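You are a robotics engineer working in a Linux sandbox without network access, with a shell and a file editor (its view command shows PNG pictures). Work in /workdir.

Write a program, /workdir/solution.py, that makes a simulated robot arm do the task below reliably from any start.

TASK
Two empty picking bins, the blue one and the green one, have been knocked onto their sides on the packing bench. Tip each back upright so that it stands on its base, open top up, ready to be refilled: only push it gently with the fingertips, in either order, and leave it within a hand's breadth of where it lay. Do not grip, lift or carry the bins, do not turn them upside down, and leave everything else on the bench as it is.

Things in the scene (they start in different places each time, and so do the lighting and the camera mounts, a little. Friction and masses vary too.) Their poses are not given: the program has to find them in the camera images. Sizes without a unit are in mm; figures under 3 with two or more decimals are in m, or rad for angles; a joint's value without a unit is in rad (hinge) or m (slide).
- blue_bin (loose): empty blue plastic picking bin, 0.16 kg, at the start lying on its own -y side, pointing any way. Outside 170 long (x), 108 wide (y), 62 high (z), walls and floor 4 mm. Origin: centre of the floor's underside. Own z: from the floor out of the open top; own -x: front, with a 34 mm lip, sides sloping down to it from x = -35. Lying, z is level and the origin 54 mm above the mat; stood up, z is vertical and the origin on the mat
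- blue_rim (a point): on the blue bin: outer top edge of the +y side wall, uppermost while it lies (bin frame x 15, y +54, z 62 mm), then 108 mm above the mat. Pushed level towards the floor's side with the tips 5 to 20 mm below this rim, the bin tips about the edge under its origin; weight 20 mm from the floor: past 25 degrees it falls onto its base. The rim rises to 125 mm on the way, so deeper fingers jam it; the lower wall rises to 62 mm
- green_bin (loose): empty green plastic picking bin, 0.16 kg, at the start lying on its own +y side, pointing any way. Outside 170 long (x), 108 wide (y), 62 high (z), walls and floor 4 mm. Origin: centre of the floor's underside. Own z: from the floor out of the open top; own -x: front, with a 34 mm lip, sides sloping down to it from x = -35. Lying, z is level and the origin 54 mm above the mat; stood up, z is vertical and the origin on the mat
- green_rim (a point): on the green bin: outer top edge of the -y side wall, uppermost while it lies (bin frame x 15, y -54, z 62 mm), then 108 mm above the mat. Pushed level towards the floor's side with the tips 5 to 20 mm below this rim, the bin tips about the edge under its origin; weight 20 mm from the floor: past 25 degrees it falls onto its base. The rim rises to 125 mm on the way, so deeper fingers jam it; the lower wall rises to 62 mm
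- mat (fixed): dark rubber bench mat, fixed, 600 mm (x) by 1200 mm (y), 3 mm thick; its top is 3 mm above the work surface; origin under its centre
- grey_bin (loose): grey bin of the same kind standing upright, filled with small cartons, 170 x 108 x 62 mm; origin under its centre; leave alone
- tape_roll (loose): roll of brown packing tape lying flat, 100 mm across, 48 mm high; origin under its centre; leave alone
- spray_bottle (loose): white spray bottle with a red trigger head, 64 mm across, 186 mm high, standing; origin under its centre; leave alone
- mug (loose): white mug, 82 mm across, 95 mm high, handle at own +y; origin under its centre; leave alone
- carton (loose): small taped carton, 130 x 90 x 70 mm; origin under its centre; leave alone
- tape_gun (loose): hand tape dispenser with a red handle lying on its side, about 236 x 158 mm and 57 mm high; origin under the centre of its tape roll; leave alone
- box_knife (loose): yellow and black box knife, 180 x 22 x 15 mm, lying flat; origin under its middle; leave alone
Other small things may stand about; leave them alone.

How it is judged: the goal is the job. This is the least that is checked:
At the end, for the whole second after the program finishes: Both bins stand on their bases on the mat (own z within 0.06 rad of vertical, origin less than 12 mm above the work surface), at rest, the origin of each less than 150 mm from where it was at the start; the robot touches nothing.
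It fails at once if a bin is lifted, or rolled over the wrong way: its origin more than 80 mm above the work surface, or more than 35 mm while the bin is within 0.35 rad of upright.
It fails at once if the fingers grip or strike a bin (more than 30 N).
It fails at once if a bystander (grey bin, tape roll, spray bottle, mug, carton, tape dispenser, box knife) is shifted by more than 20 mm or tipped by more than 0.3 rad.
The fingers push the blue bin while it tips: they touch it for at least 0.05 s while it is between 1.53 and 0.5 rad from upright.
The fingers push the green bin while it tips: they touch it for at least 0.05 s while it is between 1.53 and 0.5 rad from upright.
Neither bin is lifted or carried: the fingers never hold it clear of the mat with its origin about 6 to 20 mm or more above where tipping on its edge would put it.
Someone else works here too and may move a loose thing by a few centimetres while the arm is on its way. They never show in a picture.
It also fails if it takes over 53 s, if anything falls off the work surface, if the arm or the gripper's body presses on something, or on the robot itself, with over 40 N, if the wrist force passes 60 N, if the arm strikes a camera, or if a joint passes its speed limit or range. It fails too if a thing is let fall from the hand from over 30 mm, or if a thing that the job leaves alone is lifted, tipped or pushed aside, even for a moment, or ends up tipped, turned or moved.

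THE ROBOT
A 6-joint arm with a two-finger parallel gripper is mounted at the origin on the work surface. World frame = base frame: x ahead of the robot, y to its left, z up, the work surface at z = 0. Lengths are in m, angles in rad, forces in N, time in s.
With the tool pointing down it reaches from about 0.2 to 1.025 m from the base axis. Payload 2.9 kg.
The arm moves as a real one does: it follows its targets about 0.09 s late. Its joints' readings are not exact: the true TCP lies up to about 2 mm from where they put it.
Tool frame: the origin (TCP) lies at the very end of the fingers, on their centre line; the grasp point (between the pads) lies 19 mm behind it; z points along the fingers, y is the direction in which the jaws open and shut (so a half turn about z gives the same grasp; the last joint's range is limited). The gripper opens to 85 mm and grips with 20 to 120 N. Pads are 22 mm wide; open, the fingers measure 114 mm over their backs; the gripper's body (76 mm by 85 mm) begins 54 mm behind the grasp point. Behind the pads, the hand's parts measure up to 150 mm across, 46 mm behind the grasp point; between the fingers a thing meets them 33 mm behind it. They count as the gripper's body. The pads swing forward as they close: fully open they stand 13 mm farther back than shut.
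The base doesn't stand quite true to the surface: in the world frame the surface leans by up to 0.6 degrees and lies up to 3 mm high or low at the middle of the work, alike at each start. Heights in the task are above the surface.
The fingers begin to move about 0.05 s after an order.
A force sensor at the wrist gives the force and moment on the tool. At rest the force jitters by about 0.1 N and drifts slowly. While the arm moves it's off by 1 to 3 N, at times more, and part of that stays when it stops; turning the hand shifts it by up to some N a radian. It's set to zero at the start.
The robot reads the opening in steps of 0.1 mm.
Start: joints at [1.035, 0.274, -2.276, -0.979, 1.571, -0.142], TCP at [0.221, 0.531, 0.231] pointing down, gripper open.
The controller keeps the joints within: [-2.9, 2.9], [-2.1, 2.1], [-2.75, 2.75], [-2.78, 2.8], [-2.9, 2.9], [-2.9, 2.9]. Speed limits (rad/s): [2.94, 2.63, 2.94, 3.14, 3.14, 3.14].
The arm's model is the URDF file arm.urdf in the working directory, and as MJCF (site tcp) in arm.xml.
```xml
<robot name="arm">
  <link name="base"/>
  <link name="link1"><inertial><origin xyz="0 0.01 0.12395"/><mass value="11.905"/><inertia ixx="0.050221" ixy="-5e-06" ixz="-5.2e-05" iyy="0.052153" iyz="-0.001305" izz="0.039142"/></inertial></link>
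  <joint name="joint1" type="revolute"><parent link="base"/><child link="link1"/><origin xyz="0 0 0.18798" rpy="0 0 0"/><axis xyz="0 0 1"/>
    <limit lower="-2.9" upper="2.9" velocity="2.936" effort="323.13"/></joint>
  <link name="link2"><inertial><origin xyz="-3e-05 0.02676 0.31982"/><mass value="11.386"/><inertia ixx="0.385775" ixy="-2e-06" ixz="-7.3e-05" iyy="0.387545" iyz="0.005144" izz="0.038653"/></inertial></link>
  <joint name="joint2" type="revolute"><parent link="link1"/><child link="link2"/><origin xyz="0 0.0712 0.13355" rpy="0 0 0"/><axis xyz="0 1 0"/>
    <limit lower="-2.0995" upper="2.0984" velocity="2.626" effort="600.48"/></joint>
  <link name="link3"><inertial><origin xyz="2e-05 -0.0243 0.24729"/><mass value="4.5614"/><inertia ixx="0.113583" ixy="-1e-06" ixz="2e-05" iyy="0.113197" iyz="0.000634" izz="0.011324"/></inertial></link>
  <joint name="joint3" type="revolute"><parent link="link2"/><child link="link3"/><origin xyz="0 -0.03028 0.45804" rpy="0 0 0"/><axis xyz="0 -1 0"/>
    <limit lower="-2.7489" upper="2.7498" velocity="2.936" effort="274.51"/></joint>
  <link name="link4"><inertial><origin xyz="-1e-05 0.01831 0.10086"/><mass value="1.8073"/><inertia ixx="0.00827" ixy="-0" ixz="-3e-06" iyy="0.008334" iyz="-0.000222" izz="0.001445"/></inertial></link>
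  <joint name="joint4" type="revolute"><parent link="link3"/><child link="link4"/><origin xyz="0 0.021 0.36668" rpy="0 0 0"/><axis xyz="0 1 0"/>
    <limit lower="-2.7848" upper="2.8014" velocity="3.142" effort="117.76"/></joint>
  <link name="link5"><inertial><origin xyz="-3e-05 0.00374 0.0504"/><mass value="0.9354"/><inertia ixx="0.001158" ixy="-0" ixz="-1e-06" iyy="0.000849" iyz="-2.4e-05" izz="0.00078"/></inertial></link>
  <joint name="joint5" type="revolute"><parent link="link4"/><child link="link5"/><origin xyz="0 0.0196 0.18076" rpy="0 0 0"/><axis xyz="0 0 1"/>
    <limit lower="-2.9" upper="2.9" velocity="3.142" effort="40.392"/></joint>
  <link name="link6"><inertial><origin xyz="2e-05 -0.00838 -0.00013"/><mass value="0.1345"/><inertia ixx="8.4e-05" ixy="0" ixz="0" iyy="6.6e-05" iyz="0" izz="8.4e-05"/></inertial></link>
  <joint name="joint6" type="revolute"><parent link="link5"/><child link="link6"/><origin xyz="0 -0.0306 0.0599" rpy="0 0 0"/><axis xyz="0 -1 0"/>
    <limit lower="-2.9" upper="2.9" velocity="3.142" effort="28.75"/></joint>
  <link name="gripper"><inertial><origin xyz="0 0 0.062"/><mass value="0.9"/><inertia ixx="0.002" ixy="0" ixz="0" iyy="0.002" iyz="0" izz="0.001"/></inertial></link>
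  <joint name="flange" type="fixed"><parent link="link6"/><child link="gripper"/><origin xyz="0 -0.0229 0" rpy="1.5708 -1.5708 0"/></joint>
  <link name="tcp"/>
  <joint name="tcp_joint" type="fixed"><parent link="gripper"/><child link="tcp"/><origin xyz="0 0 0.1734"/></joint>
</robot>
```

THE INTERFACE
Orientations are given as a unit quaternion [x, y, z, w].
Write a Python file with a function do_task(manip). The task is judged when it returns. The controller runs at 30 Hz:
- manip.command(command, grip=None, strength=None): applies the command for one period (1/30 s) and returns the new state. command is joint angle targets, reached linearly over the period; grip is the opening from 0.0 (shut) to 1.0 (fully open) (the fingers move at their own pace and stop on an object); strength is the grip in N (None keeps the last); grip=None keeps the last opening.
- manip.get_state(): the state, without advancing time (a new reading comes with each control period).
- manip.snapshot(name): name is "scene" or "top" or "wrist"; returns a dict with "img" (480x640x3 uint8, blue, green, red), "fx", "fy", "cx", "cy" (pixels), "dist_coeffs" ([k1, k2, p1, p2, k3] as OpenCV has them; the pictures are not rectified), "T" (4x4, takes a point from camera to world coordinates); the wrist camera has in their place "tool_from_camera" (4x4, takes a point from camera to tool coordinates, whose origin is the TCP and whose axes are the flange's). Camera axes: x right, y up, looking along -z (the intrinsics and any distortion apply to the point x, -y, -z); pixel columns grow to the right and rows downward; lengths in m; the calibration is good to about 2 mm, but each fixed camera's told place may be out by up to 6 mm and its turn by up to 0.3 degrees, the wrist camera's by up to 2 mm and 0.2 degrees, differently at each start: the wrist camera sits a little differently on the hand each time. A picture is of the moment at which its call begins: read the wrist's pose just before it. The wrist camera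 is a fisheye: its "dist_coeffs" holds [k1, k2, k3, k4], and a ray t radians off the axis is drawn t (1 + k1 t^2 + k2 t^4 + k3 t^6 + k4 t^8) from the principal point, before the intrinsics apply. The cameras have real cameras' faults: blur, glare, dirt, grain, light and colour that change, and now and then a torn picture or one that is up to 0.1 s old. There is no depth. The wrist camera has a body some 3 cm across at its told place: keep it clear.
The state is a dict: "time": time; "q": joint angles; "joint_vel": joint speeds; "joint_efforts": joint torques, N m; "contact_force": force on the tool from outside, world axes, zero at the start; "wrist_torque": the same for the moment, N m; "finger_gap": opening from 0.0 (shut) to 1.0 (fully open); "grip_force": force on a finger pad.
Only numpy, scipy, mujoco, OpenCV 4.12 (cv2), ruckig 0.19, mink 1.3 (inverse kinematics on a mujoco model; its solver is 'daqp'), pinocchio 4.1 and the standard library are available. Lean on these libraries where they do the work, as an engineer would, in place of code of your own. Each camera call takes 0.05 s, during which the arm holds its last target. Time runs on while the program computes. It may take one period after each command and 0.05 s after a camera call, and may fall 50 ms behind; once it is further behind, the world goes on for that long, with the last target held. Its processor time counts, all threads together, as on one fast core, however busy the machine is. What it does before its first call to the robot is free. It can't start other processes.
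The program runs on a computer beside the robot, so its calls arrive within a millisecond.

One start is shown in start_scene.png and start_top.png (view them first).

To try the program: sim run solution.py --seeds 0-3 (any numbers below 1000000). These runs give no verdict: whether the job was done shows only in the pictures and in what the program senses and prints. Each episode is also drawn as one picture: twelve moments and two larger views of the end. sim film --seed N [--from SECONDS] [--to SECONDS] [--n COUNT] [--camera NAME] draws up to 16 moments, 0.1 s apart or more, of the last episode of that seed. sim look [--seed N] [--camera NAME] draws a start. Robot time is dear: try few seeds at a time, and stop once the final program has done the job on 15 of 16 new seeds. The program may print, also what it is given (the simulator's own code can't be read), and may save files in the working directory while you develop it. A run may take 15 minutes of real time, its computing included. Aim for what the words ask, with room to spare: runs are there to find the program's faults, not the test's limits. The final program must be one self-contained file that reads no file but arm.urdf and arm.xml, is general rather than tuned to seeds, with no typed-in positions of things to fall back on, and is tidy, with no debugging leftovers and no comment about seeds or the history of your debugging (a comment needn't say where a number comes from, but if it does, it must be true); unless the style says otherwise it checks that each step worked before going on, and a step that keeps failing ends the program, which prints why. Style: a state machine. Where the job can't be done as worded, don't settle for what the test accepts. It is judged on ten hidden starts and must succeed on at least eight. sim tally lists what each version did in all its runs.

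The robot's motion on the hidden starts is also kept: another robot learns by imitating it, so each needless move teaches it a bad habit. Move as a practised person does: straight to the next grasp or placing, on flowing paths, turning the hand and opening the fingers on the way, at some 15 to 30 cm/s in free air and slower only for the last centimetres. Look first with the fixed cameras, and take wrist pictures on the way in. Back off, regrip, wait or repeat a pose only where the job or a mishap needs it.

View /workdir/start_scene.png

View /workdir/start_top.png

```bash
cd /workdir; ls -la; cat arm.xml; sim --help; sim run --help; sim look --help; sim film --help; nproc; python -V
```

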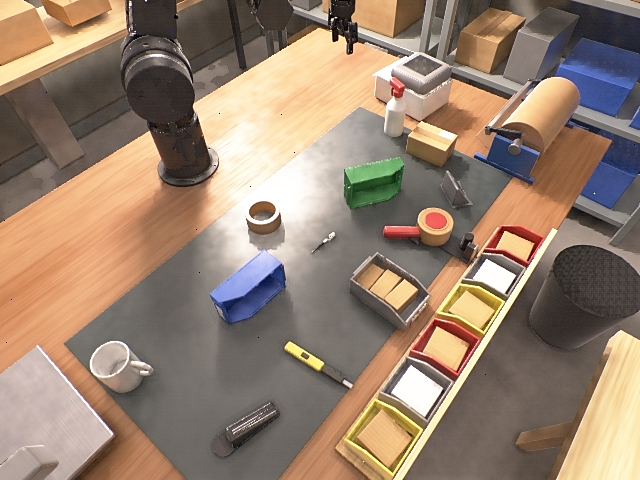

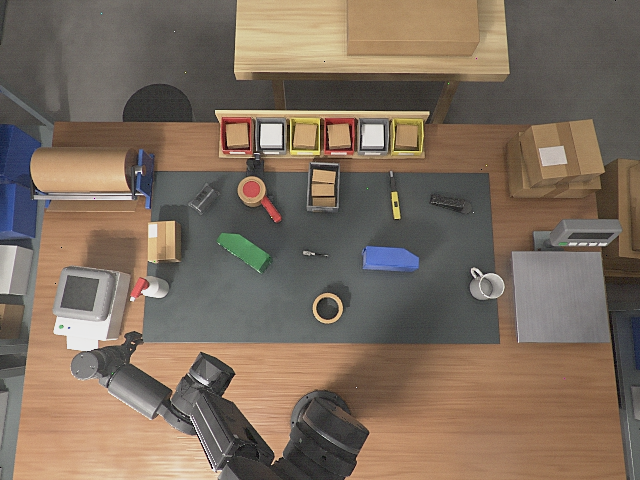

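```text
total 996
drwxr-xr-x  3 agent agent   4096 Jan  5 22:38 .
drwxr-xr-x 23 root  root    4096 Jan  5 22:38 ..
-rw-r--r--  1 agent agent   3059 Jan  1  1970 arm.urdf
-rw-r--r--  1 agent agent   2091 Jan  1  1970 arm.xml
drwxr-xr-x  2 agent agent   4096 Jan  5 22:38 pics
-rw-r--r--  1 agent agent 484271 Jan  1  1970 start_scene.png
-rw-r--r--  1 agent agent 509141 Jan  1  1970 start_top.png
<mujoco model="arm">
  <compiler angle="radian" eulerseq="XYZ"/>
  <worldbody>
    <body name="link1" pos="0 0 0.18798" euler="0 0 0">
      <joint name="joint1" axis="0 0 1" range="-2.9 2.9" armature="12.3"/>
      <inertial pos="0 0.01 0.12395" mass="11.905" fullinertia="0.050221 0.052153 0.039142 -5e-06 -5.2e-05 -0.001305"/>
      <body name="link2" pos="0 0.0712 0.13355" euler="0 0 0">
        <joint name="joint2" axis="0 1 0" range="-2.0995 2.0984" armature="34"/>
        <inertial pos="-3e-05 0.02676 0.31982" mass="11.386" fullinertia="0.385775 0.387545 0.038653 -2e-06 -7.3e-05 0.005144"/>
        <body name="link3" pos="0 -0.03028 0.45804" euler="0 0 0">
          <joint name="joint3" axis="0 -1 0" range="-2.7489 2.7498" armature="11.1"/>
          <inertial pos="2e-05 -0.0243 0.24729" mass="4.5614" fullinertia="0.113583 0.113197 0.011324 -1e-06 2e-05 0.000634"/>
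          <body name="link4" pos="0 0.021 0.36668" euler="0 0 0">
            <joint name="joint4" axis="0 1 0" range="-2.7848 2.8014" armature="1.05"/>
            <inertial pos="-1e-05 0.01831 0.10086" mass="1.8073" fullinertia="0.00827 0.008334 0.001445 -0 -3e-06 -0.000222"/>
            <body name="link5" pos="0 0.0196 0.18076" euler="0 0 0">
              <joint name="joint5" axis="0 0 1" range="-2.9 2.9" armature="0.332"/>
              <inertial pos="-3e-05 0.00374 0.0504" mass="0.9354" fullinertia="0.001158 0.000849 0.00078 -0 -1e-06 -2.4e-05"/>
              <body name="link6" pos="0 -0.0306 0.0599" euler="0 0 0">
                <joint name="joint6" axis="0 -1 0" range="-2.9 2.9" armature="0.194"/>
                <inertial pos="2e-05 -0.00838 -0.00013" mass="0.1345" fullinertia="8.4e-05 6.6e-05 8.4e-05 0 0 0"/>
                <body name="gripper" pos="0 -0.0229 0" euler="1.5708 -1.5708 0">
                  <inertial pos="0 0 0.062" mass="0.9" diaginertia="0.002 0.002 0.001"/>
                  <site name="tcp" pos="0 0 0.1734"/>
                </body>
              </body>
            </body>
          </body>
        </body>
      </body>
    </body>
  </worldbody>
</mujoco>usage: sim [-h] {run,look,film,tally} ...

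positional arguments:
  {run,look,film,tally}

options:
  -h, --help            show this help message and exit
usage: sim run [-h] [--seeds SEEDS] [--film] program

positional arguments:
  program

options:
  -h, --help     show this help message and exit
  --seeds SEEDS
  --film
usage: sim look [-h] [--seed SEED] [--camera CAMERA]

options:
  -h, --help       show this help message and exit
  --seed SEED
  --camera CAMERA
usage: sim film [-h] [--seed SEED] [--from START] [--to STOP] [--n N]
                [--camera CAMERA]

options:
  -h, --help       show this help message and exit
  --seed SEED
  --from START
  --to STOP
  --n N
  --camera CAMERA
4
Python 3.13.15
```

```bash
cd /workdir; for s in 1 2 3 4 5 6; do sim look --seed $s --camera top; done; sim look --seed 1 --camera wrist; ls pics; sim tally
```

```text
picture: /workdir/pics/look_1.png
picture: /workdir/pics/look_2.png
picture: /workdir/pics/look_3.png
picture: /workdir/pics/look_4.png
picture: /workdir/pics/look_5.png
picture: /workdir/pics/look_6.png
picture: /workdir/pics/look_7.png
look_1.png
look_2.png
look_3.png
look_4.png
look_5.png
look_6.png
look_7.png
no runs yet
```

```bash
cd /workdir; python -c "
import cv2,numpy as np
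I=[cv2.imread(f'pics/look_{i}.png') for i in range(1,7)]
print(I[0].shape)
I=[cv2.resize(i[130:400,110:530],None,fx=2,fy=2,interpolation=cv2.INTER_CUBIC) for i in I]
cv2.imwrite('m.png',np.vstack([np.hstack(I[k:k+2]) for k in (0,2,4)]))"
```

View /workdir/m.png

View /workdir/pics/look_7.png

```text
(480, 640, 3)
```

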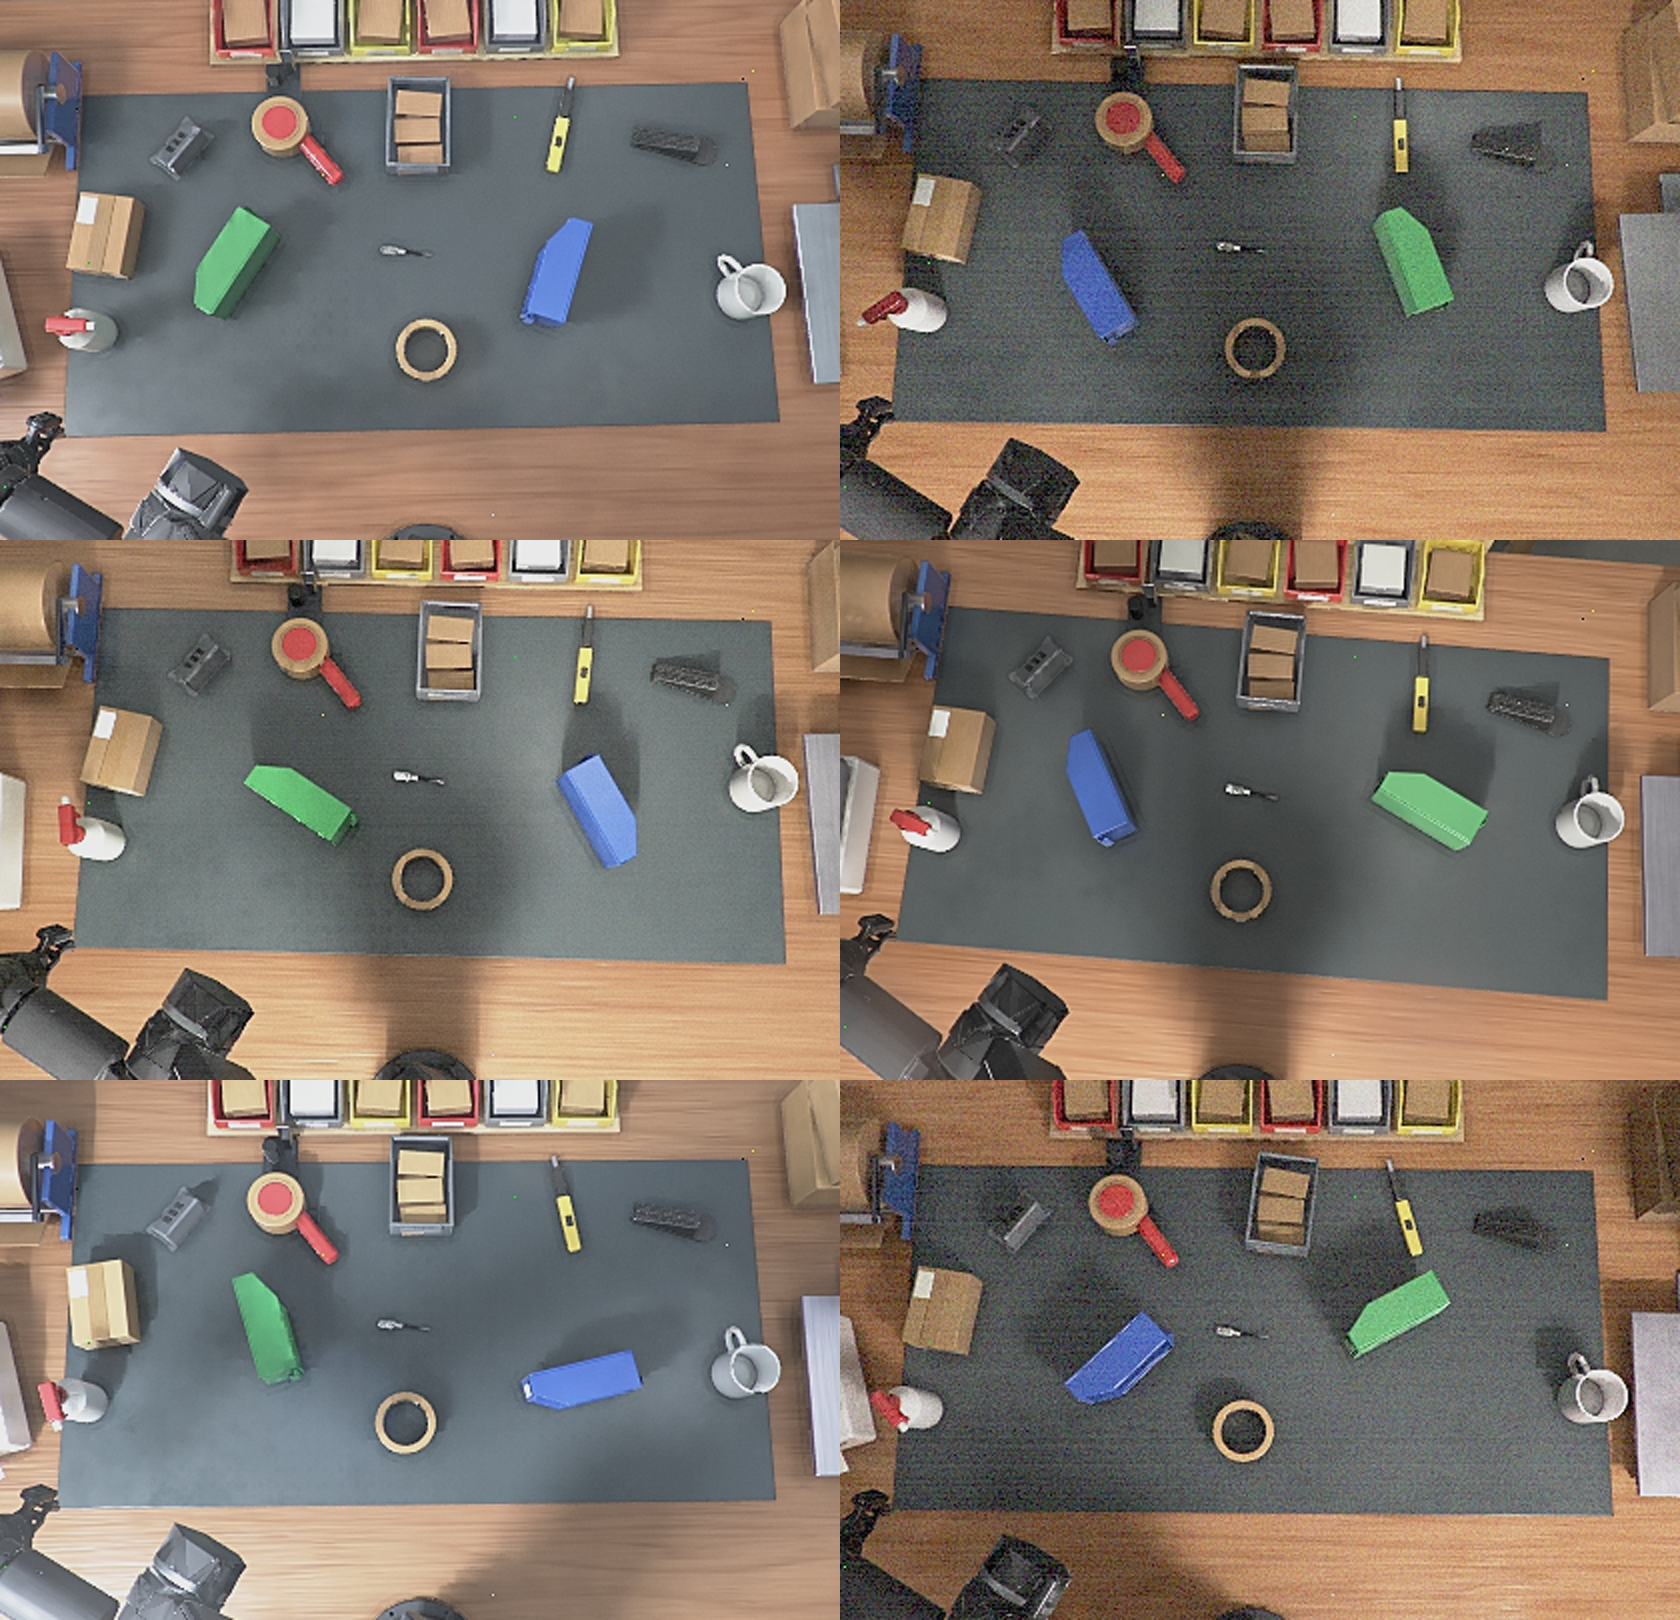

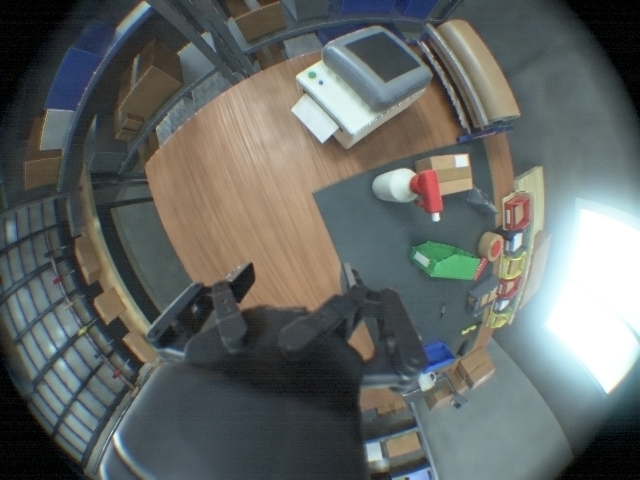

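```bash
cd /workdir; mkdir -p data; cat > probe.py <<'E'
import pickle,time,numpy as np
def do_task(m):
    d={n:m.snapshot(n) for n in("top","scene","wrist")}
    d['state']=m.get_state()
    tag="%.4f"%d['top']['T'][0,3]
    pickle.dump(d,open(f'data/s_{tag}.pkl','wb'))
    np.set_printoptions(precision=4,suppress=True)
    print(tag)
    for n in("top","scene","wrist"): print(n,{k:v for k,v in d[n].items() if k!='img'})
    print(d['state'])
E
sim run probe.py --seeds 0-7 | head -90; ls data
```

```text
seed 0: ran (1.45 s)
  peaks (forces smoothed over 0.04 s; joint_speed as a share of its limit): {'wrist_N': 0.02, 'joint_speed': 0.0}
  printed:
    0.3041
    top {'fx': 457.9666666666667, 'fy': 457.9666666666667, 'cx': 319.5, 'cy': 239.5, 'dist_coeffs': array([0., 0., 0., 0., 0.]), 'T': array([[-0.0073,  0.9814, -0.1919,  0.3041],
           [-1.    , -0.006 ,  0.0072,  0.0021],
           [ 0.0059,  0.1919,  0.9814,  1.5507],
           [ 0.    ,  0.    ,  0.    ,  1.    ]])}
    scene {'fx': 432.1133333333333, 'fy': 431.56666666666666, 'cx': 324.15333333333336, 'cy': 239.78666666666666, 'dist_coeffs': array([-0.0562,  0.0644,  0.0006,  0.0008, -0.0208]), 'T': array([[ 0.7862, -0.4894,  0.3772,  0.9952],
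           [ 0.6179,  0.6236, -0.4789, -0.5251],
           [-0.0008,  0.6096,  0.7927,  0.9653],
           [ 0.    ,  0.    ,  0.    ,  1.    ]])}
    wrist {'fx': 152.5, 'fy': 152.2, 'cx': 320.5, 'cy': 237.15, 'dist_coeffs': array([ 0.1013, -0.0175,  0.    ,  0.    ]), 'tool_from_camera': array([[ 0.0006,  0.9596,  0.2813,  0.0706],
           [ 1.    , -0.0002, -0.0015,  0.0223],
           [-0.0014,  0.2813, -0.9596, -0.1418],
           [ 0.    ,  0.    ,  0.    ,  1.    ]])}
    {'time': 0.15, 'q': array([ 1.0347,  0.2743, -2.2762, -0.9785,  1.5708, -0.1423]), 'joint_vel': array([-0.0004,  0.0001,  0.0008,  0.001 , -0.0011,  0.0005]), 'joint_efforts': array([  0.1393, -51.0168,  29.0585,  -6.3646,   0.011 ,  -0.0165]), 'contact_force': array([-0.0082,  0.0307, -0.0281]), 'wrist_torque': array([ 0.0007, -0.0052,  0.0022]), 'grip_force': 0.0, 'finger_gap': 1.0002576112412178}
seed 1: ran (1.45 s)
  peaks (forces smoothed over 0.04 s; joint_speed as a share of its limit): {'wrist_N': 0.02, 'joint_speed': 0.0}
  printed:
    0.2866
    top {'fx': 457.9666666666667, 'fy': 457.9666666666667, 'cx': 319.5, 'cy': 239.5, 'dist_coeffs': array([0., 0., 0., 0., 0.]), 'T': array([[-0.0198,  0.98  , -0.1979,  0.2866],
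           [-0.9998, -0.0195,  0.0033,  0.0128],
           [-0.0007,  0.1979,  0.9802,  1.5717],
           [ 0.    ,  0.    ,  0.    ,  1.    ]])}
    scene {'fx': 432.1133333333333, 'fy': 431.56666666666666, 'cx': 324.15333333333336, 'cy': 239.78666666666666, 'dist_coeffs': array([-0.0562,  0.0644,  0.0006,  0.0008, -0.0208]), 'T': array([[ 0.7971, -0.4673,  0.3825,  0.998 ],
           [ 0.6038,  0.6115, -0.5113, -0.5468],
           [ 0.0051,  0.6385,  0.7696,  0.927 ],
           [ 0.    ,  0.    ,  0.    ,  1.    ]])}
    wrist {'fx': 152.5, 'fy': 152.2, 'cx': 320.5, 'cy': 237.15, 'dist_coeffs': array([ 0.1013, -0.0175,  0.    ,  0.    ]), 'tool_from_camera': array([[ 0.0006,  0.9596,  0.2813,  0.0706],
           [ 1.    , -0.0002, -0.0015,  0.0223],
           [-0.0014,  0.2813, -0.9596, -0.1418],
           [ 0.    ,  0.    ,  0.    ,  1.    ]])}
    {'time': 0.15, 'q': array([ 1.0347,  0.2743, -2.2762, -0.9784,  1.5708, -0.1423]), 'joint_vel': array([-0.0011,  0.0023, -0.0013,  0.0005, -0.0013, -0.002 ]), 'joint_efforts': array([  0.0874, -51.0371,  29.064 ,  -6.4048,   0.012 ,  -0.0008]), 'contact_force': array([ 0.0259, -0.0095,  0.0083]), 'wrist_torque': array([ 0.0052, -0.0011,  0.0057]), 'grip_force': 0.0, 'finger_gap': 1.0002576112412178}
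seed 2: ran (1.45 s)
  peaks (forces smoothed over 0.04 s; joint_speed as a share of its limit): {'wrist_N': 0.02, 'joint_speed': 0.0}
  printed:
    0.2980
    top {'fx': 457.9666666666667, 'fy': 457.9666666666667, 'cx': 319.5, 'cy': 239.5, 'dist_coeffs': array([0., 0., 0., 0., 0.]), 'T': array([[ 0.0143,  0.9806, -0.1954,  0.298 ],
           [-0.9995,  0.0194,  0.0239,  0.0297],
           [ 0.0272,  0.195 ,  0.9804,  1.5769],
           [ 0.    ,  0.    ,  0.    ,  1.    ]])}
    scene {'fx': 432.1133333333333, 'fy': 431.56666666666666, 'cx': 324.15333333333336, 'cy': 239.78666666666666, 'dist_coeffs': array([-0.0562,  0.0644,  0.0006,  0.0008, -0.0208]), 'T': array([[ 0.7839, -0.4857,  0.3868,  1.0145],
           [ 0.6207,  0.6291, -0.468 , -0.5191],
           [-0.016 ,  0.607 ,  0.7946,  0.951 ],
           [ 0.    ,  0.    ,  0.    ,  1.    ]])}
    wrist {'fx': 152.5, 'fy': 152.2, 'cx': 320.5, 'cy': 237.15, 'dist_coeffs': array([ 0.1013, -0.0175,  0.    ,  0.    ]), 'tool_from_camera': array([[ 0.0006,  0.9596,  0.2813,  0.0706],
           [ 1.    , -0.0002, -0.0015,  0.0223],
           [-0.0014,  0.2813, -0.9596, -0.1418],
           [ 0.    ,  0.    ,  0.    ,  1.    ]])}
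    {'time': 0.15, 'q': array([ 1.0347,  0.2743, -2.2762, -0.9785,  1.5707, -0.1424]), 'joint_vel': array([-0.0018,  0.001 ,  0.0012, -0.0007,  0.0013, -0.0009]), 'joint_efforts': array([  0.0932, -50.9982,  29.0916,  -6.3668,  -0.0173,  -0.016 ]), 'contact_force': array([-0.0306, -0.022 ,  0.0114]), 'wrist_torque': array([0.    , 0.0091, 0.0006]), 'grip_force': 0.0, 'finger_gap': 1.0002576112412178}
seed 3: ran (1.45 s)
  peaks (forces smoothed over 0.04 s; joint_speed as a share of its limit): {'wrist_N': 0.02, 'joint_speed': 0.0}
  printed:
    0.3111
    top {'fx': 457.9666666666667, 'fy': 457.9666666666667, 'cx': 319.5, 'cy': 239.5, 'dist_coeffs': array([0., 0., 0., 0., 0.]), 'T': array([[ 0.0231,  0.9849, -0.1716,  0.3111],
           [-0.9997,  0.0231, -0.002 ,  0.0129],
           [ 0.002 ,  0.1716,  0.9852,  1.578 ],
           [ 0.    ,  0.    ,  0.    ,  1.    ]])}
    scene {'fx': 432.1133333333333, 'fy': 431.56666666666666, 'cx': 324.15333333333336, 'cy': 239.78666666666666, 'dist_coeffs': array([-0.0562,  0.0644,  0.0006,  0.0008, -0.0208]), 'T': array([[ 0.7826, -0.4899,  0.384 ,  1.0137],
           [ 0.6225,  0.6213, -0.4759, -0.5345],
           [-0.0054,  0.6115,  0.7912,  0.9524],
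           [ 0.    ,  0.    ,  0.    ,  1.    ]])}
    wrist {'fx': 152.5, 'fy': 152.2, 'cx': 320.5, 'cy': 237.15, 'dist_coeffs': array([ 0.1013, -0.0175,  0.    ,  0.    ]), 'tool_from_camera': array([[ 0.0006,  0.9596,  0.2813,  0.0706],
           [ 1.    , -0.0002, -0.0015,  0.0223],
           [-0.0014,  0.2813, -0.9596, -0.1418],
           [ 0.    ,  0.    ,  0.    ,  1.    ]])}
    {'time': 0.15, 'q': array([ 1.0347,  0.2743, -2.2762, -0.9785,  1.5708, -0.1423]), 'joint_vel': array([-0.0009, -0.0008,  0.0008,  0.001 ,  0.0005, -0.0003]), 'joint_efforts': array([  0.11  , -51.0053,  29.0354,  -6.3314,   0.0247,   0.027 ]), 'contact_force': array([-0.0072, -0.037 , -0.0401]), 'wrist_torque': array([ 0.0018,  0.0058, -0.0041]), 'grip_force': 0.0, 'finger_gap': 1.0002576112412178}
seed 4: ran (1.45 s)
  peaks (forces smoothed over 0.04 s; joint_speed as a share of its limit): {'wrist_N': 0.02, 'joint_speed': 0.0}
  printed:
    0.2877
    top {'fx': 457.9666666666667, 'fy': 457.9666666666667, 'cx': 319.5, 'cy': 239.5, 'dist_coeffs': array([0., 0., 0., 0., 0.]), 'T': array([[ 0.0762,  0.9771, -0.1987,  0.2877],
           [-0.9971,  0.0764, -0.0066, -0.0003],
           [ 0.0087,  0.1986,  0.98  ,  1.5752],
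           [ 0.    ,  0.    ,  0.    ,  1.    ]])}
    scene {'fx': 432.1133333333333, 'fy': 431.56666666666666, 'cx': 324.15333333333336, 'cy': 239.78666666666666, 'dist_coeffs': array([-0.0562,  0.0644,  0.0006,  0.0008, -0.0208]), 'T': array([[ 0.7736, -0.4877,  0.4046,  1.0113],
           [ 0.6336,  0.6055, -0.4816, -0.5094],
           [-0.0101,  0.6289,  0.7774,  0.9519],
           [ 0.    ,  0.    ,  0.    ,  1.    ]])}
    wrist {'fx': 152.5, 'fy': 152.2, 'cx': 320.5, 'cy': 237.15, 'dist_coeffs': array([ 0.1013, -0.0175,  0.    ,  0.    ]), 'tool_from_camera': array([[ 0.0006,  0.9596,  0.2813,  0.0706],
           [ 1.    , -0.0002, -0.0015,  0.0223],
           [-0.0014,  0.2813, -0.9596, -0.1418],
           [ 0.    ,  0.    ,  0.    ,  1.    ]])}
    {'time': 0.15, 'q': array([ 1.0347,  0.2743, -2.2762, -0.9785,  1.5708, -0.1423]), 'joint_vel': array([ 0.0001, -0.0008, -0.0014,  0.0008, -0.0006, -0.0009]), 'joint_efforts': array([  0.1029, -51.0578,  29.0678,  -6.3799,   0.0376,  -0.0311]), 'contact_force': array([ 0.0383, -0.0268,  0.0636]), 'wrist_torque': array([-0.0065, -0.0008, -0.0003]), 'grip_force': 0.0, 'finger_gap': 1.0002576112412178}
seed 5: ran (1.45 s)
  peaks (forces smoothed over 0.04 s; joint_speed as a share of its limit): {'wrist_N': 0.02, 'joint_speed': 0.0}
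  printed:
    0.2966
    top {'fx': 457.9666666666667, 'fy': 457.9666666666667, 'cx': 319.5, 'cy': 239.5, 'dist_coeffs': array([0., 0., 0., 0., 0.]), 'T': array([[-0.016 ,  0.9819, -0.1889,  0.2966],
s_0.2866.pkl
s_0.2877.pkl
s_0.2966.pkl
s_0.2980.pkl
s_0.3041.pkl
s_0.3111.pkl
s_0.3237.pkl
```

```bash
cd /workdir; ls data; cat > crops.py <<'E'
import pickle,glob,cv2,numpy as np
rows=[]
for f in sorted(glob.glob('data/s_*.pkl')):
    d=pickle.load(open(f,'rb')); r=[]
    for n in('top','scene'):
        s=d[n]
        for y in(.27,-.27):
            p=np.linalg.inv(s['T'])@[.53,y,.05,1]; u=int(s['cx']+s['fx']*p[0]/-p[2]); v=int(s['cy']+s['fy']*p[1]/p[2])
            h=50 if n=='top' else 70
            r.append(cv2.resize(s['img'][v-h:v+h,u-h:u+h],(400,400),interpolation=cv2.INTER_CUBIC))
    rows.append(np.hstack(r))
cv2.imwrite('m.png',np.vstack(rows[:4]))
E
python crops.py
```

View /workdir/m.png

```text
s_0.2834.pkl
s_0.2866.pkl
s_0.2877.pkl
s_0.2966.pkl
s_0.2980.pkl
s_0.3041.pkl
s_0.3111.pkl
s_0.3237.pkl
```

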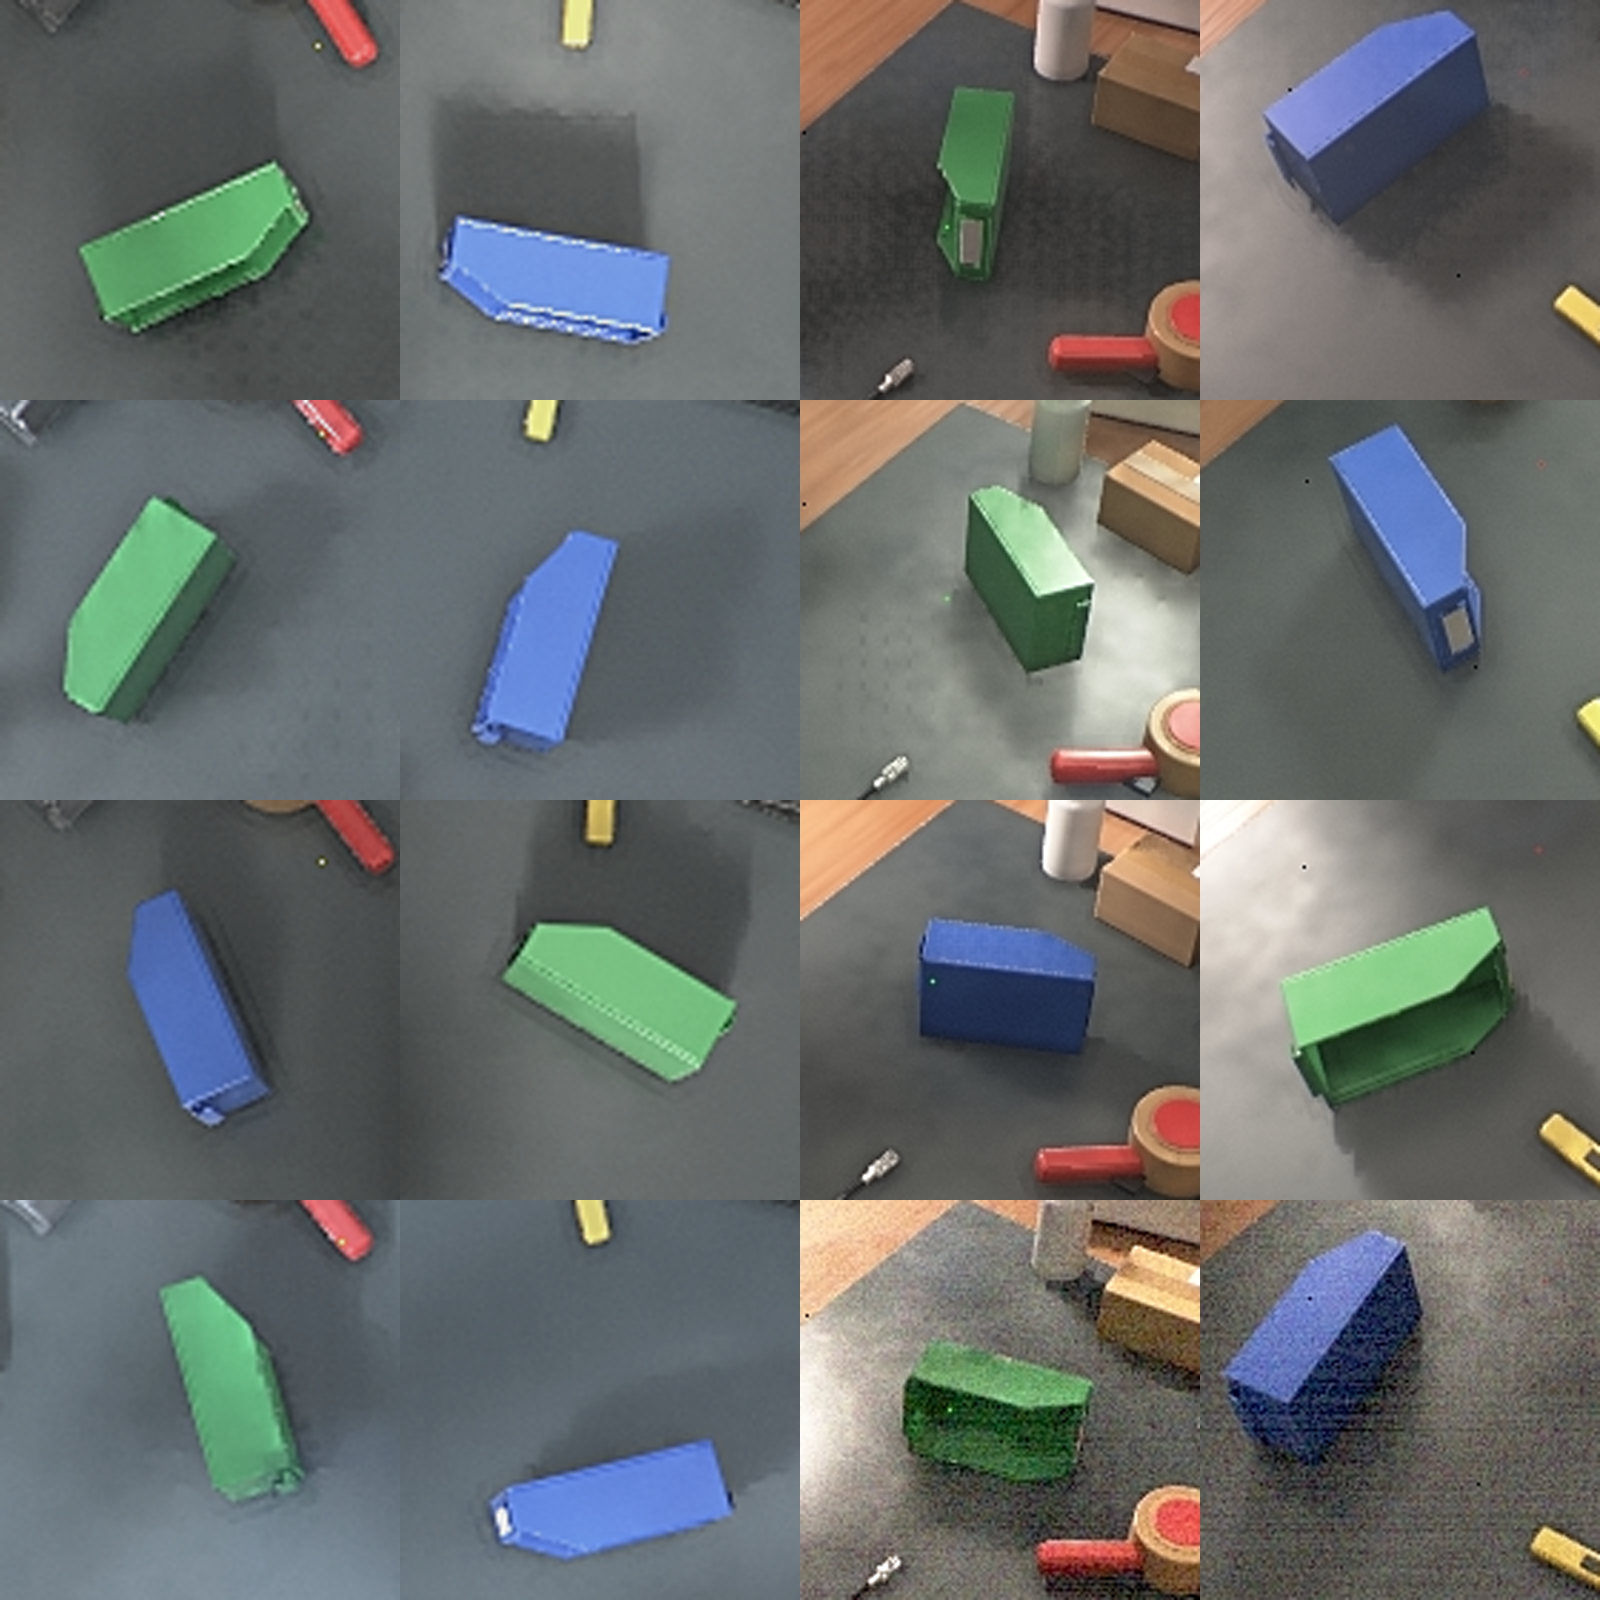

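```bash
cd /workdir; cat > vis.py <<'E'
from dataclasses import dataclass

import cv2
import numpy as np
from scipy.optimize import least_squares

cv2.setNumThreads(1)

UP = np.array([0.0, 0.0, 1.0])
MAT_TOP = 0.003
REACH = (0.2, 1.025)

# The bin's side wall as (x, z) corners in its own frame, and its width.
BIN_PROFILE = [(-0.085, 0.0), (0.085, 0.0), (0.085, 0.062), (-0.035, 0.062), (-0.085, 0.034)]
BIN_WIDTH = 0.108
BIN_DEPTH = 0.062
# +1 if the lying bin's own x points to the left of the push, -1 if to the right.
HANDEDNESS = {"blue": -1.0, "green": 1.0}
CHANNEL = {"blue": 0, "green": 1, "red": 2}

# Boxes (low corner, high corner) in the tool frame that enclose the shut hand.
HAND_BOXES = np.array([
    [(-0.012, -0.014, -0.040), (0.012, 0.014, 0.000)],    # fingertips
    [(-0.020, -0.045, -0.065), (0.020, 0.045, -0.035)],   # lower finger links
    [(-0.020, -0.070, -0.115), (0.020, 0.070, -0.060)],   # upper finger links
    [(-0.039, -0.044, -0.300), (0.039, 0.044, -0.073)],   # body and wrist
])
EDGE_TOLERANCE = 0.004
MIN_MATCH = 0.6


def direction(heading):
    return np.array([np.cos(heading), np.sin(heading), 0.0])


def to_world(pose, points):
    """Place (ahead, left, up) points given in the frame of a bin's tipping edge."""
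    ahead = direction(pose[2])
    axes = np.array([ahead, (-ahead[1], ahead[0], 0.0), UP])
    return np.asarray(points) @ axes + (pose[0], pose[1], MAT_TOP)


def bin_corners(colour, upright):
    """The bin's corners in the frame of its tipping edge."""
    return np.array([(y, HANDEDNESS[colour] * x, z) if upright else (-z, HANDEDNESS[colour] * x, y)
                     for x, z in BIN_PROFILE for y in (0.0, BIN_WIDTH)])


class View:
    """One picture, with the geometry to turn its pixels into rays."""

    def __init__(self, shot, tool):
        self.on_wrist = "tool_from_camera" in shot
        camera = tool @ shot["tool_from_camera"] if self.on_wrist else np.asarray(shot["T"])
        self.tool = tool
        self.origin = camera[:3, 3]
        self.axes = camera[:3, :3] * (1, -1, -1)
        self.matrix = np.array([[shot["fx"], 0, shot["cx"]], [0, shot["fy"], shot["cy"]], [0, 0, 1.0]])
        self.distortion = np.asarray(shot["dist_coeffs"], float)
        self.channels = cv2.split(cv2.GaussianBlur(shot["img"], (5, 5), 0.9))

    def rays(self, pixels):
        undistort = cv2.fisheye.undistortPoints if self.on_wrist else cv2.undistortPoints
        flat = undistort(np.asarray(pixels, float).reshape(-1, 1, 2), self.matrix, self.distortion)
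        rays = np.c_[flat.reshape(-1, 2), np.ones(len(flat))] @ self.axes.T
        return rays / np.linalg.norm(rays, axis=1, keepdims=True)

    def at_height(self, rays, height):
        """Where downward rays meet a level plane."""
        return self.origin + rays * (height - self.origin[2]) / np.minimum(rays[..., 2:], -1e-3)

    def patches(self, colour, min_pixels):
        """The edge rays of each patch of a colour."""
        others = list(self.channels)
        own = others.pop(CHANNEL[colour])
        excess = cv2.subtract(own, cv2.max(*others))
        mask = cv2.compare(excess, cv2.convertScaleAbs(own, alpha=PURITY[colour], beta=4), cv2.CMP_GT)
        mask = cv2.morphologyEx(mask, cv2.MORPH_OPEN, np.ones((3, 3), np.uint8))
        contours, _ = cv2.findContours(mask, cv2.RETR_EXTERNAL, cv2.CHAIN_APPROX_NONE)
        return [self.rays(c[::2 + len(c) // 200]) for c in contours if cv2.contourArea(c) >= min_pixels]

    def meets_hand(self, rays):
        """Which rays pass through, or close by, the hand."""
        margin = 0.004 if self.on_wrist else 0.012
        rotation = self.tool[:3, :3]
        boxes = HAND_BOXES + [[-margin], [margin]] - (self.origin - self.tool[:3, 3]) @ rotation
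        depths = boxes / (rays @ rotation + 1e-12)[:, None, None]
        enter, leave = depths.min(axis=2).max(axis=2), depths.max(axis=2).min(axis=2)
        return (leave > np.maximum(enter, 0.0)).any(axis=1)

    def outline(self, colour, near):
        """The edge of the coloured thing around a point, or None if too little of it shows."""
        patches = [rays for rays in self.patches(colour, 40)
                   if np.linalg.norm(self.at_height(rays.mean(axis=0), near[2]) - near) < 0.15]
        if not patches:
            return None
        rays = np.vstack(patches)
        rays = rays[~self.meets_hand(rays)]
        return Outline(self.origin, rays, near) if len(rays) >= 25 else None

PURITY = {"blue": 0.2, "green": 0.13, "red": 0.45}


class Outline:
    """Edge rays redrawn, in metres, on a plane through the bin that faces the camera."""

    def __init__(self, origin, rays, centre):
        self.origin = origin
        self.range = np.linalg.norm(centre - origin)
        sight = (centre - origin) / self.range
        self.axes = np.c_[null_space(sight[None]), sight]
        self.points = self.flatten(rays)

    def flatten(self, rays):
        local = rays @ self.axes
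        return self.range * local[:, :2] / np.maximum(local[:, 2:], 1e-3)

    def gaps(self, corners):
        """How far each edge point lies outside the silhouette of a convex body."""
        flat = self.flatten(corners - self.origin)
        hull = flat[cv2.convexHull(flat.astype(np.float32), returnPoints=False)[:, 0]]
        normals = (np.roll(hull, -1, axis=0) - hull)[:, ::-1] * (1, -1)
        normals /= np.linalg.norm(normals, axis=1, keepdims=True)
        return (self.points @ normals.T - (hull * normals).sum(axis=1)).max(axis=1)

from scipy.linalg import null_space

@dataclass
class Bin:
    """A bin as last seen. Its pose is x and y of the middle of the edge it tips about, and
    the heading of the push that stands it up; match is how well that explains the pictures."""
    colour: str
    upright: bool
    pose: np.ndarray
    match: float = 0.0

    @property
    def centre(self):
        return to_world(self.pose, bin_corners(self.colour, self.upright)).mean(axis=0)


def fit_bin(colour, upright, outlines, guesses, keep=1):
    """Refine the most promising guessed poses against the outlines; return the best."""
    corners = bin_corners(colour, upright)

    def gaps(pose):
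        placed = to_world(pose, corners)
        return np.concatenate([outline.gaps(placed) for outline in outlines]) / EDGE_TOLERANCE

    fits = []
    for guess in sorted(guesses, key=lambda pose: np.abs(gaps(pose)).mean())[:keep]:
        fit = least_squares(gaps, guess, loss="cauchy", f_scale=0.7, x_scale=(0.01, 0.01, 0.15),
                            ftol=1e-3, max_nfev=20)
        fits.append(Bin(colour, upright, fit.x, np.mean(1 / (1 + fit.fun ** 2))))
    return max(fits, key=lambda found: found.match)


def search_bin(colour, outlines, centre):
    """Fit a bin around a point, lying or upright and pointing any way."""
    fits = []
    for upright in (False, True):
        offset = bin_corners(colour, upright).mean(axis=0)
        guesses = [np.r_[(centre - to_world((0, 0, heading), offset))[:2], heading]
                   for heading in np.linspace(-np.pi, np.pi, 16, endpoint=False)]
        fits.append(fit_bin(colour, upright, outlines, guesses, keep=4))
    return max(fits, key=lambda found: found.match)
E
cat > t1.py <<'E'
import pickle,glob,time
from vis import *
tool=np.diag([1.,-1,-1,1]); tool[:3,3]=(.22,.53,.23)
def proj(v,P):
    L=((P-v.origin)@v.axes).reshape(-1,1,3)
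    f=cv2.fisheye.projectPoints if v.on_wrist else cv2.projectPoints
    return f(L,np.zeros(3),np.zeros(3),v.matrix,v.distortion)[0].reshape(-1,2)
for f in sorted(glob.glob('data/s_*.pkl')):
    d=pickle.load(open(f,'rb')); t=time.process_time()
    V=[View(d[n],tool) for n in('top','scene')]
    for c in('blue','green'):
        for r in V[0].patches(c,300):
            ce=V[0].at_height(r.mean(0),.055)
            if not REACH[0]<np.hypot(*ce[:2])<REACH[1]: continue
            O=[o for v in V if (o:=v.outline(c,ce))]
            t=time.process_time();b=search_bin(c,O,ce);t=time.process_time()-t
            off=bin_corners(c,False).mean(0);h=b.pose[2]+np.pi
            fl=fit_bin(c,False,O,[np.r_[(b.centre-to_world((0,0,h),off))[:2],h]])
            s=[fit_bin(c,False,[o],[b.pose]) for o in O]; sf=[fit_bin(c,False,[o],[fl.pose]) for o in O]
            print(f[7:13],c,b.upright,b.pose.round(3),'m %.2f flip %.2f t %.3f'%(b.match,fl.match,t),[(((x.pose-b.pose)*1000).round().tolist(),round(float(x.match),2),round(float(y.match),2)) for x,y in zip(s,sf)])
    R=[np.array([v.at_height(r.mean(0),.17) for r in v.patches('red',12)]) for v in V]
    D=np.linalg.norm(R[0][:,None]-R[1],axis=2); print('   red',[(R[0][i].round(2).tolist(),round(float(D[i].min()),3)) for i in np.argsort(D.min(1))[:2]],len(R[0]),len(R[1]))
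E
OPENBLAS_NUM_THREADS=1 python t1.py
```

```text
0.2834 blue False [ 0.491 -0.223 -0.096] m 0.52 flip 0.43 t 0.031 [([1.0, -3.0, -10.0], 0.6, 0.51), ([-3.0, 4.0, 22.0], 0.48, 0.44)]
0.2834 blue True [0.87  0.544 3.169] m 0.25 flip 0.20 t 0.038 [([-63.0, -26.0, 81.0], 0.2, 0.31), ([-16.0, 14.0, -2059.0], 0.22, 0.24)]
0.2834 green False [0.518 0.282 0.453] m 0.81 flip 0.65 t 0.024 [([0.0, -1.0, -8.0], 0.91, 0.74), ([-1.0, 4.0, 8.0], 0.77, 0.58)]
   red [([0.43, 0.57, 0.17], 0.003), ([0.93, -0.05, 0.17], 0.083)] 6 5
0.2866 blue False [ 0.491 -0.247 -1.891] m 0.60 flip 0.43 t 0.029 [([0.0, 0.0, 3.0], 0.9, 0.67), ([3.0, -10.0, -54.0], 0.54, 0.46)]
0.2866 green False [ 0.506  0.295 -2.175] m 0.53 flip 0.48 t 0.025 [([-0.0, 1.0, 37.0], 0.59, 0.53), ([3.0, -8.0, -21.0], 0.59, 0.56)]
   red [([0.96, -0.08, 0.17], 0.024), ([0.96, 0.29, 0.17], 0.078)] 5 3
0.2877 blue False [ 0.539  0.255 -1.075] m 0.79 flip 0.70 t 0.031 [([1.0, -2.0, 19.0], 0.81, 0.71), ([-1.0, 2.0, 15.0], 0.88, 0.8)]
0.2877 green False [ 0.512 -0.261  2.67 ] m 0.87 flip 0.68 t 0.034 [([1.0, -1.0, -6.0], 0.92, 0.7), ([-1.0, 1.0, 13.0], 0.88, 0.72)]
   red [([0.43, 0.54, 0.17], 0.008), ([0.94, -0.07, 0.17], 0.053)] 8 5
0.2966 blue False [ 0.473 -0.264  0.233] m 0.78 flip 0.68 t 0.028 [([0.0, 3.0, -8.0], 0.87, 0.71), ([-1.0, -1.0, 15.0], 0.78, 0.71)]
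0.2966 blue False [0.812 0.672 2.345] m 0.26 flip 0.23 t 0.031 [([8.0, 1.0, -65.0], 0.31, 0.28), ([-21.0, -6.0, 371.0], 0.25, 0.26)]
0.2966 green False [0.532 0.272 1.86 ] m 0.70 flip 0.62 t 0.035 [([1.0, 2.0, -6.0], 0.71, 0.6), ([1.0, -3.0, 28.0], 0.81, 0.72)]
   red [([0.96, -0.06, 0.17], 0.066), ([0.96, 0.28, 0.17], 0.088)] 4 5
0.2980 blue False [ 0.493  0.239 -1.005] m 0.74 flip 0.67 t 0.026 [([5.0, 1.0, 15.0], 0.79, 0.68), ([-2.0, 2.0, 6.0], 0.84, 0.79)]
0.2980 green False [ 0.525 -0.234  1.876] m 0.57 flip 0.51 t 0.025 [([2.0, -2.0, 36.0], 0.88, 0.72), ([-8.0, 4.0, 43.0], 0.82, 0.68)]
   red [([0.43, 0.57, 0.17], 0.011), ([0.97, -0.06, 0.17], 0.034)] 6 7
0.3041 blue False [ 0.514  0.243 -1.5  ] m 0.61 flip 0.50 t 0.032 [([17.0, 3.0, 14.0], 0.52, 0.55), ([-1.0, -0.0, -1.0], 0.74, 0.66)]
0.3041 green False [ 0.526 -0.216 -0.105] m 0.57 flip 0.50 t 0.032 [([12.0, -5.0, -40.0], 0.88, 0.66), ([-1.0, 1.0, -8.0], 0.84, 0.61)]
   red [([0.44, 0.56, 0.17], 0.019), ([0.96, -0.06, 0.17], 0.059)] 5 5
0.3111 blue False [ 0.478 -0.261  2.107] m 0.68 flip 0.56 t 0.028 [([2.0, -1.0, -20.0], 0.83, 0.68), ([-2.0, 4.0, -49.0], 0.69, 0.53)]
0.3111 green False [0.479 0.23  2.582] m 0.82 flip 0.66 t 0.035 [([-0.0, -0.0, -6.0], 0.88, 0.7), ([0.0, -0.0, 21.0], 0.79, 0.66)]
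   red [([0.44, 0.55, 0.17], 0.007), ([0.95, -0.07, 0.17], 0.056)] 7 9
0.3237 blue False [0.512 0.241 0.785] m 0.75 flip 0.54 t 0.026 [([-0.0, -3.0, 17.0], 0.86, 0.67), ([-0.0, 3.0, -18.0], 0.84, 0.51)]
0.3237 blue False [0.817 0.67  2.296] m 0.28 flip 0.26 t 0.036 [([1.0, -0.0, -6.0], 0.28, 0.27), ([11.0, -2.0, -511.0], 0.38, 0.43)]
0.3237 green False [ 0.548 -0.241 -2.627] m 0.82 flip 0.57 t 0.031 [([2.0, -5.0, 3.0], 0.86, 0.67), ([-0.0, 1.0, 4.0], 0.92, 0.59)]
   red [([0.41, 0.55, 0.17], 0.002), ([0.95, -0.07, 0.17], 0.055)] 8 5
```

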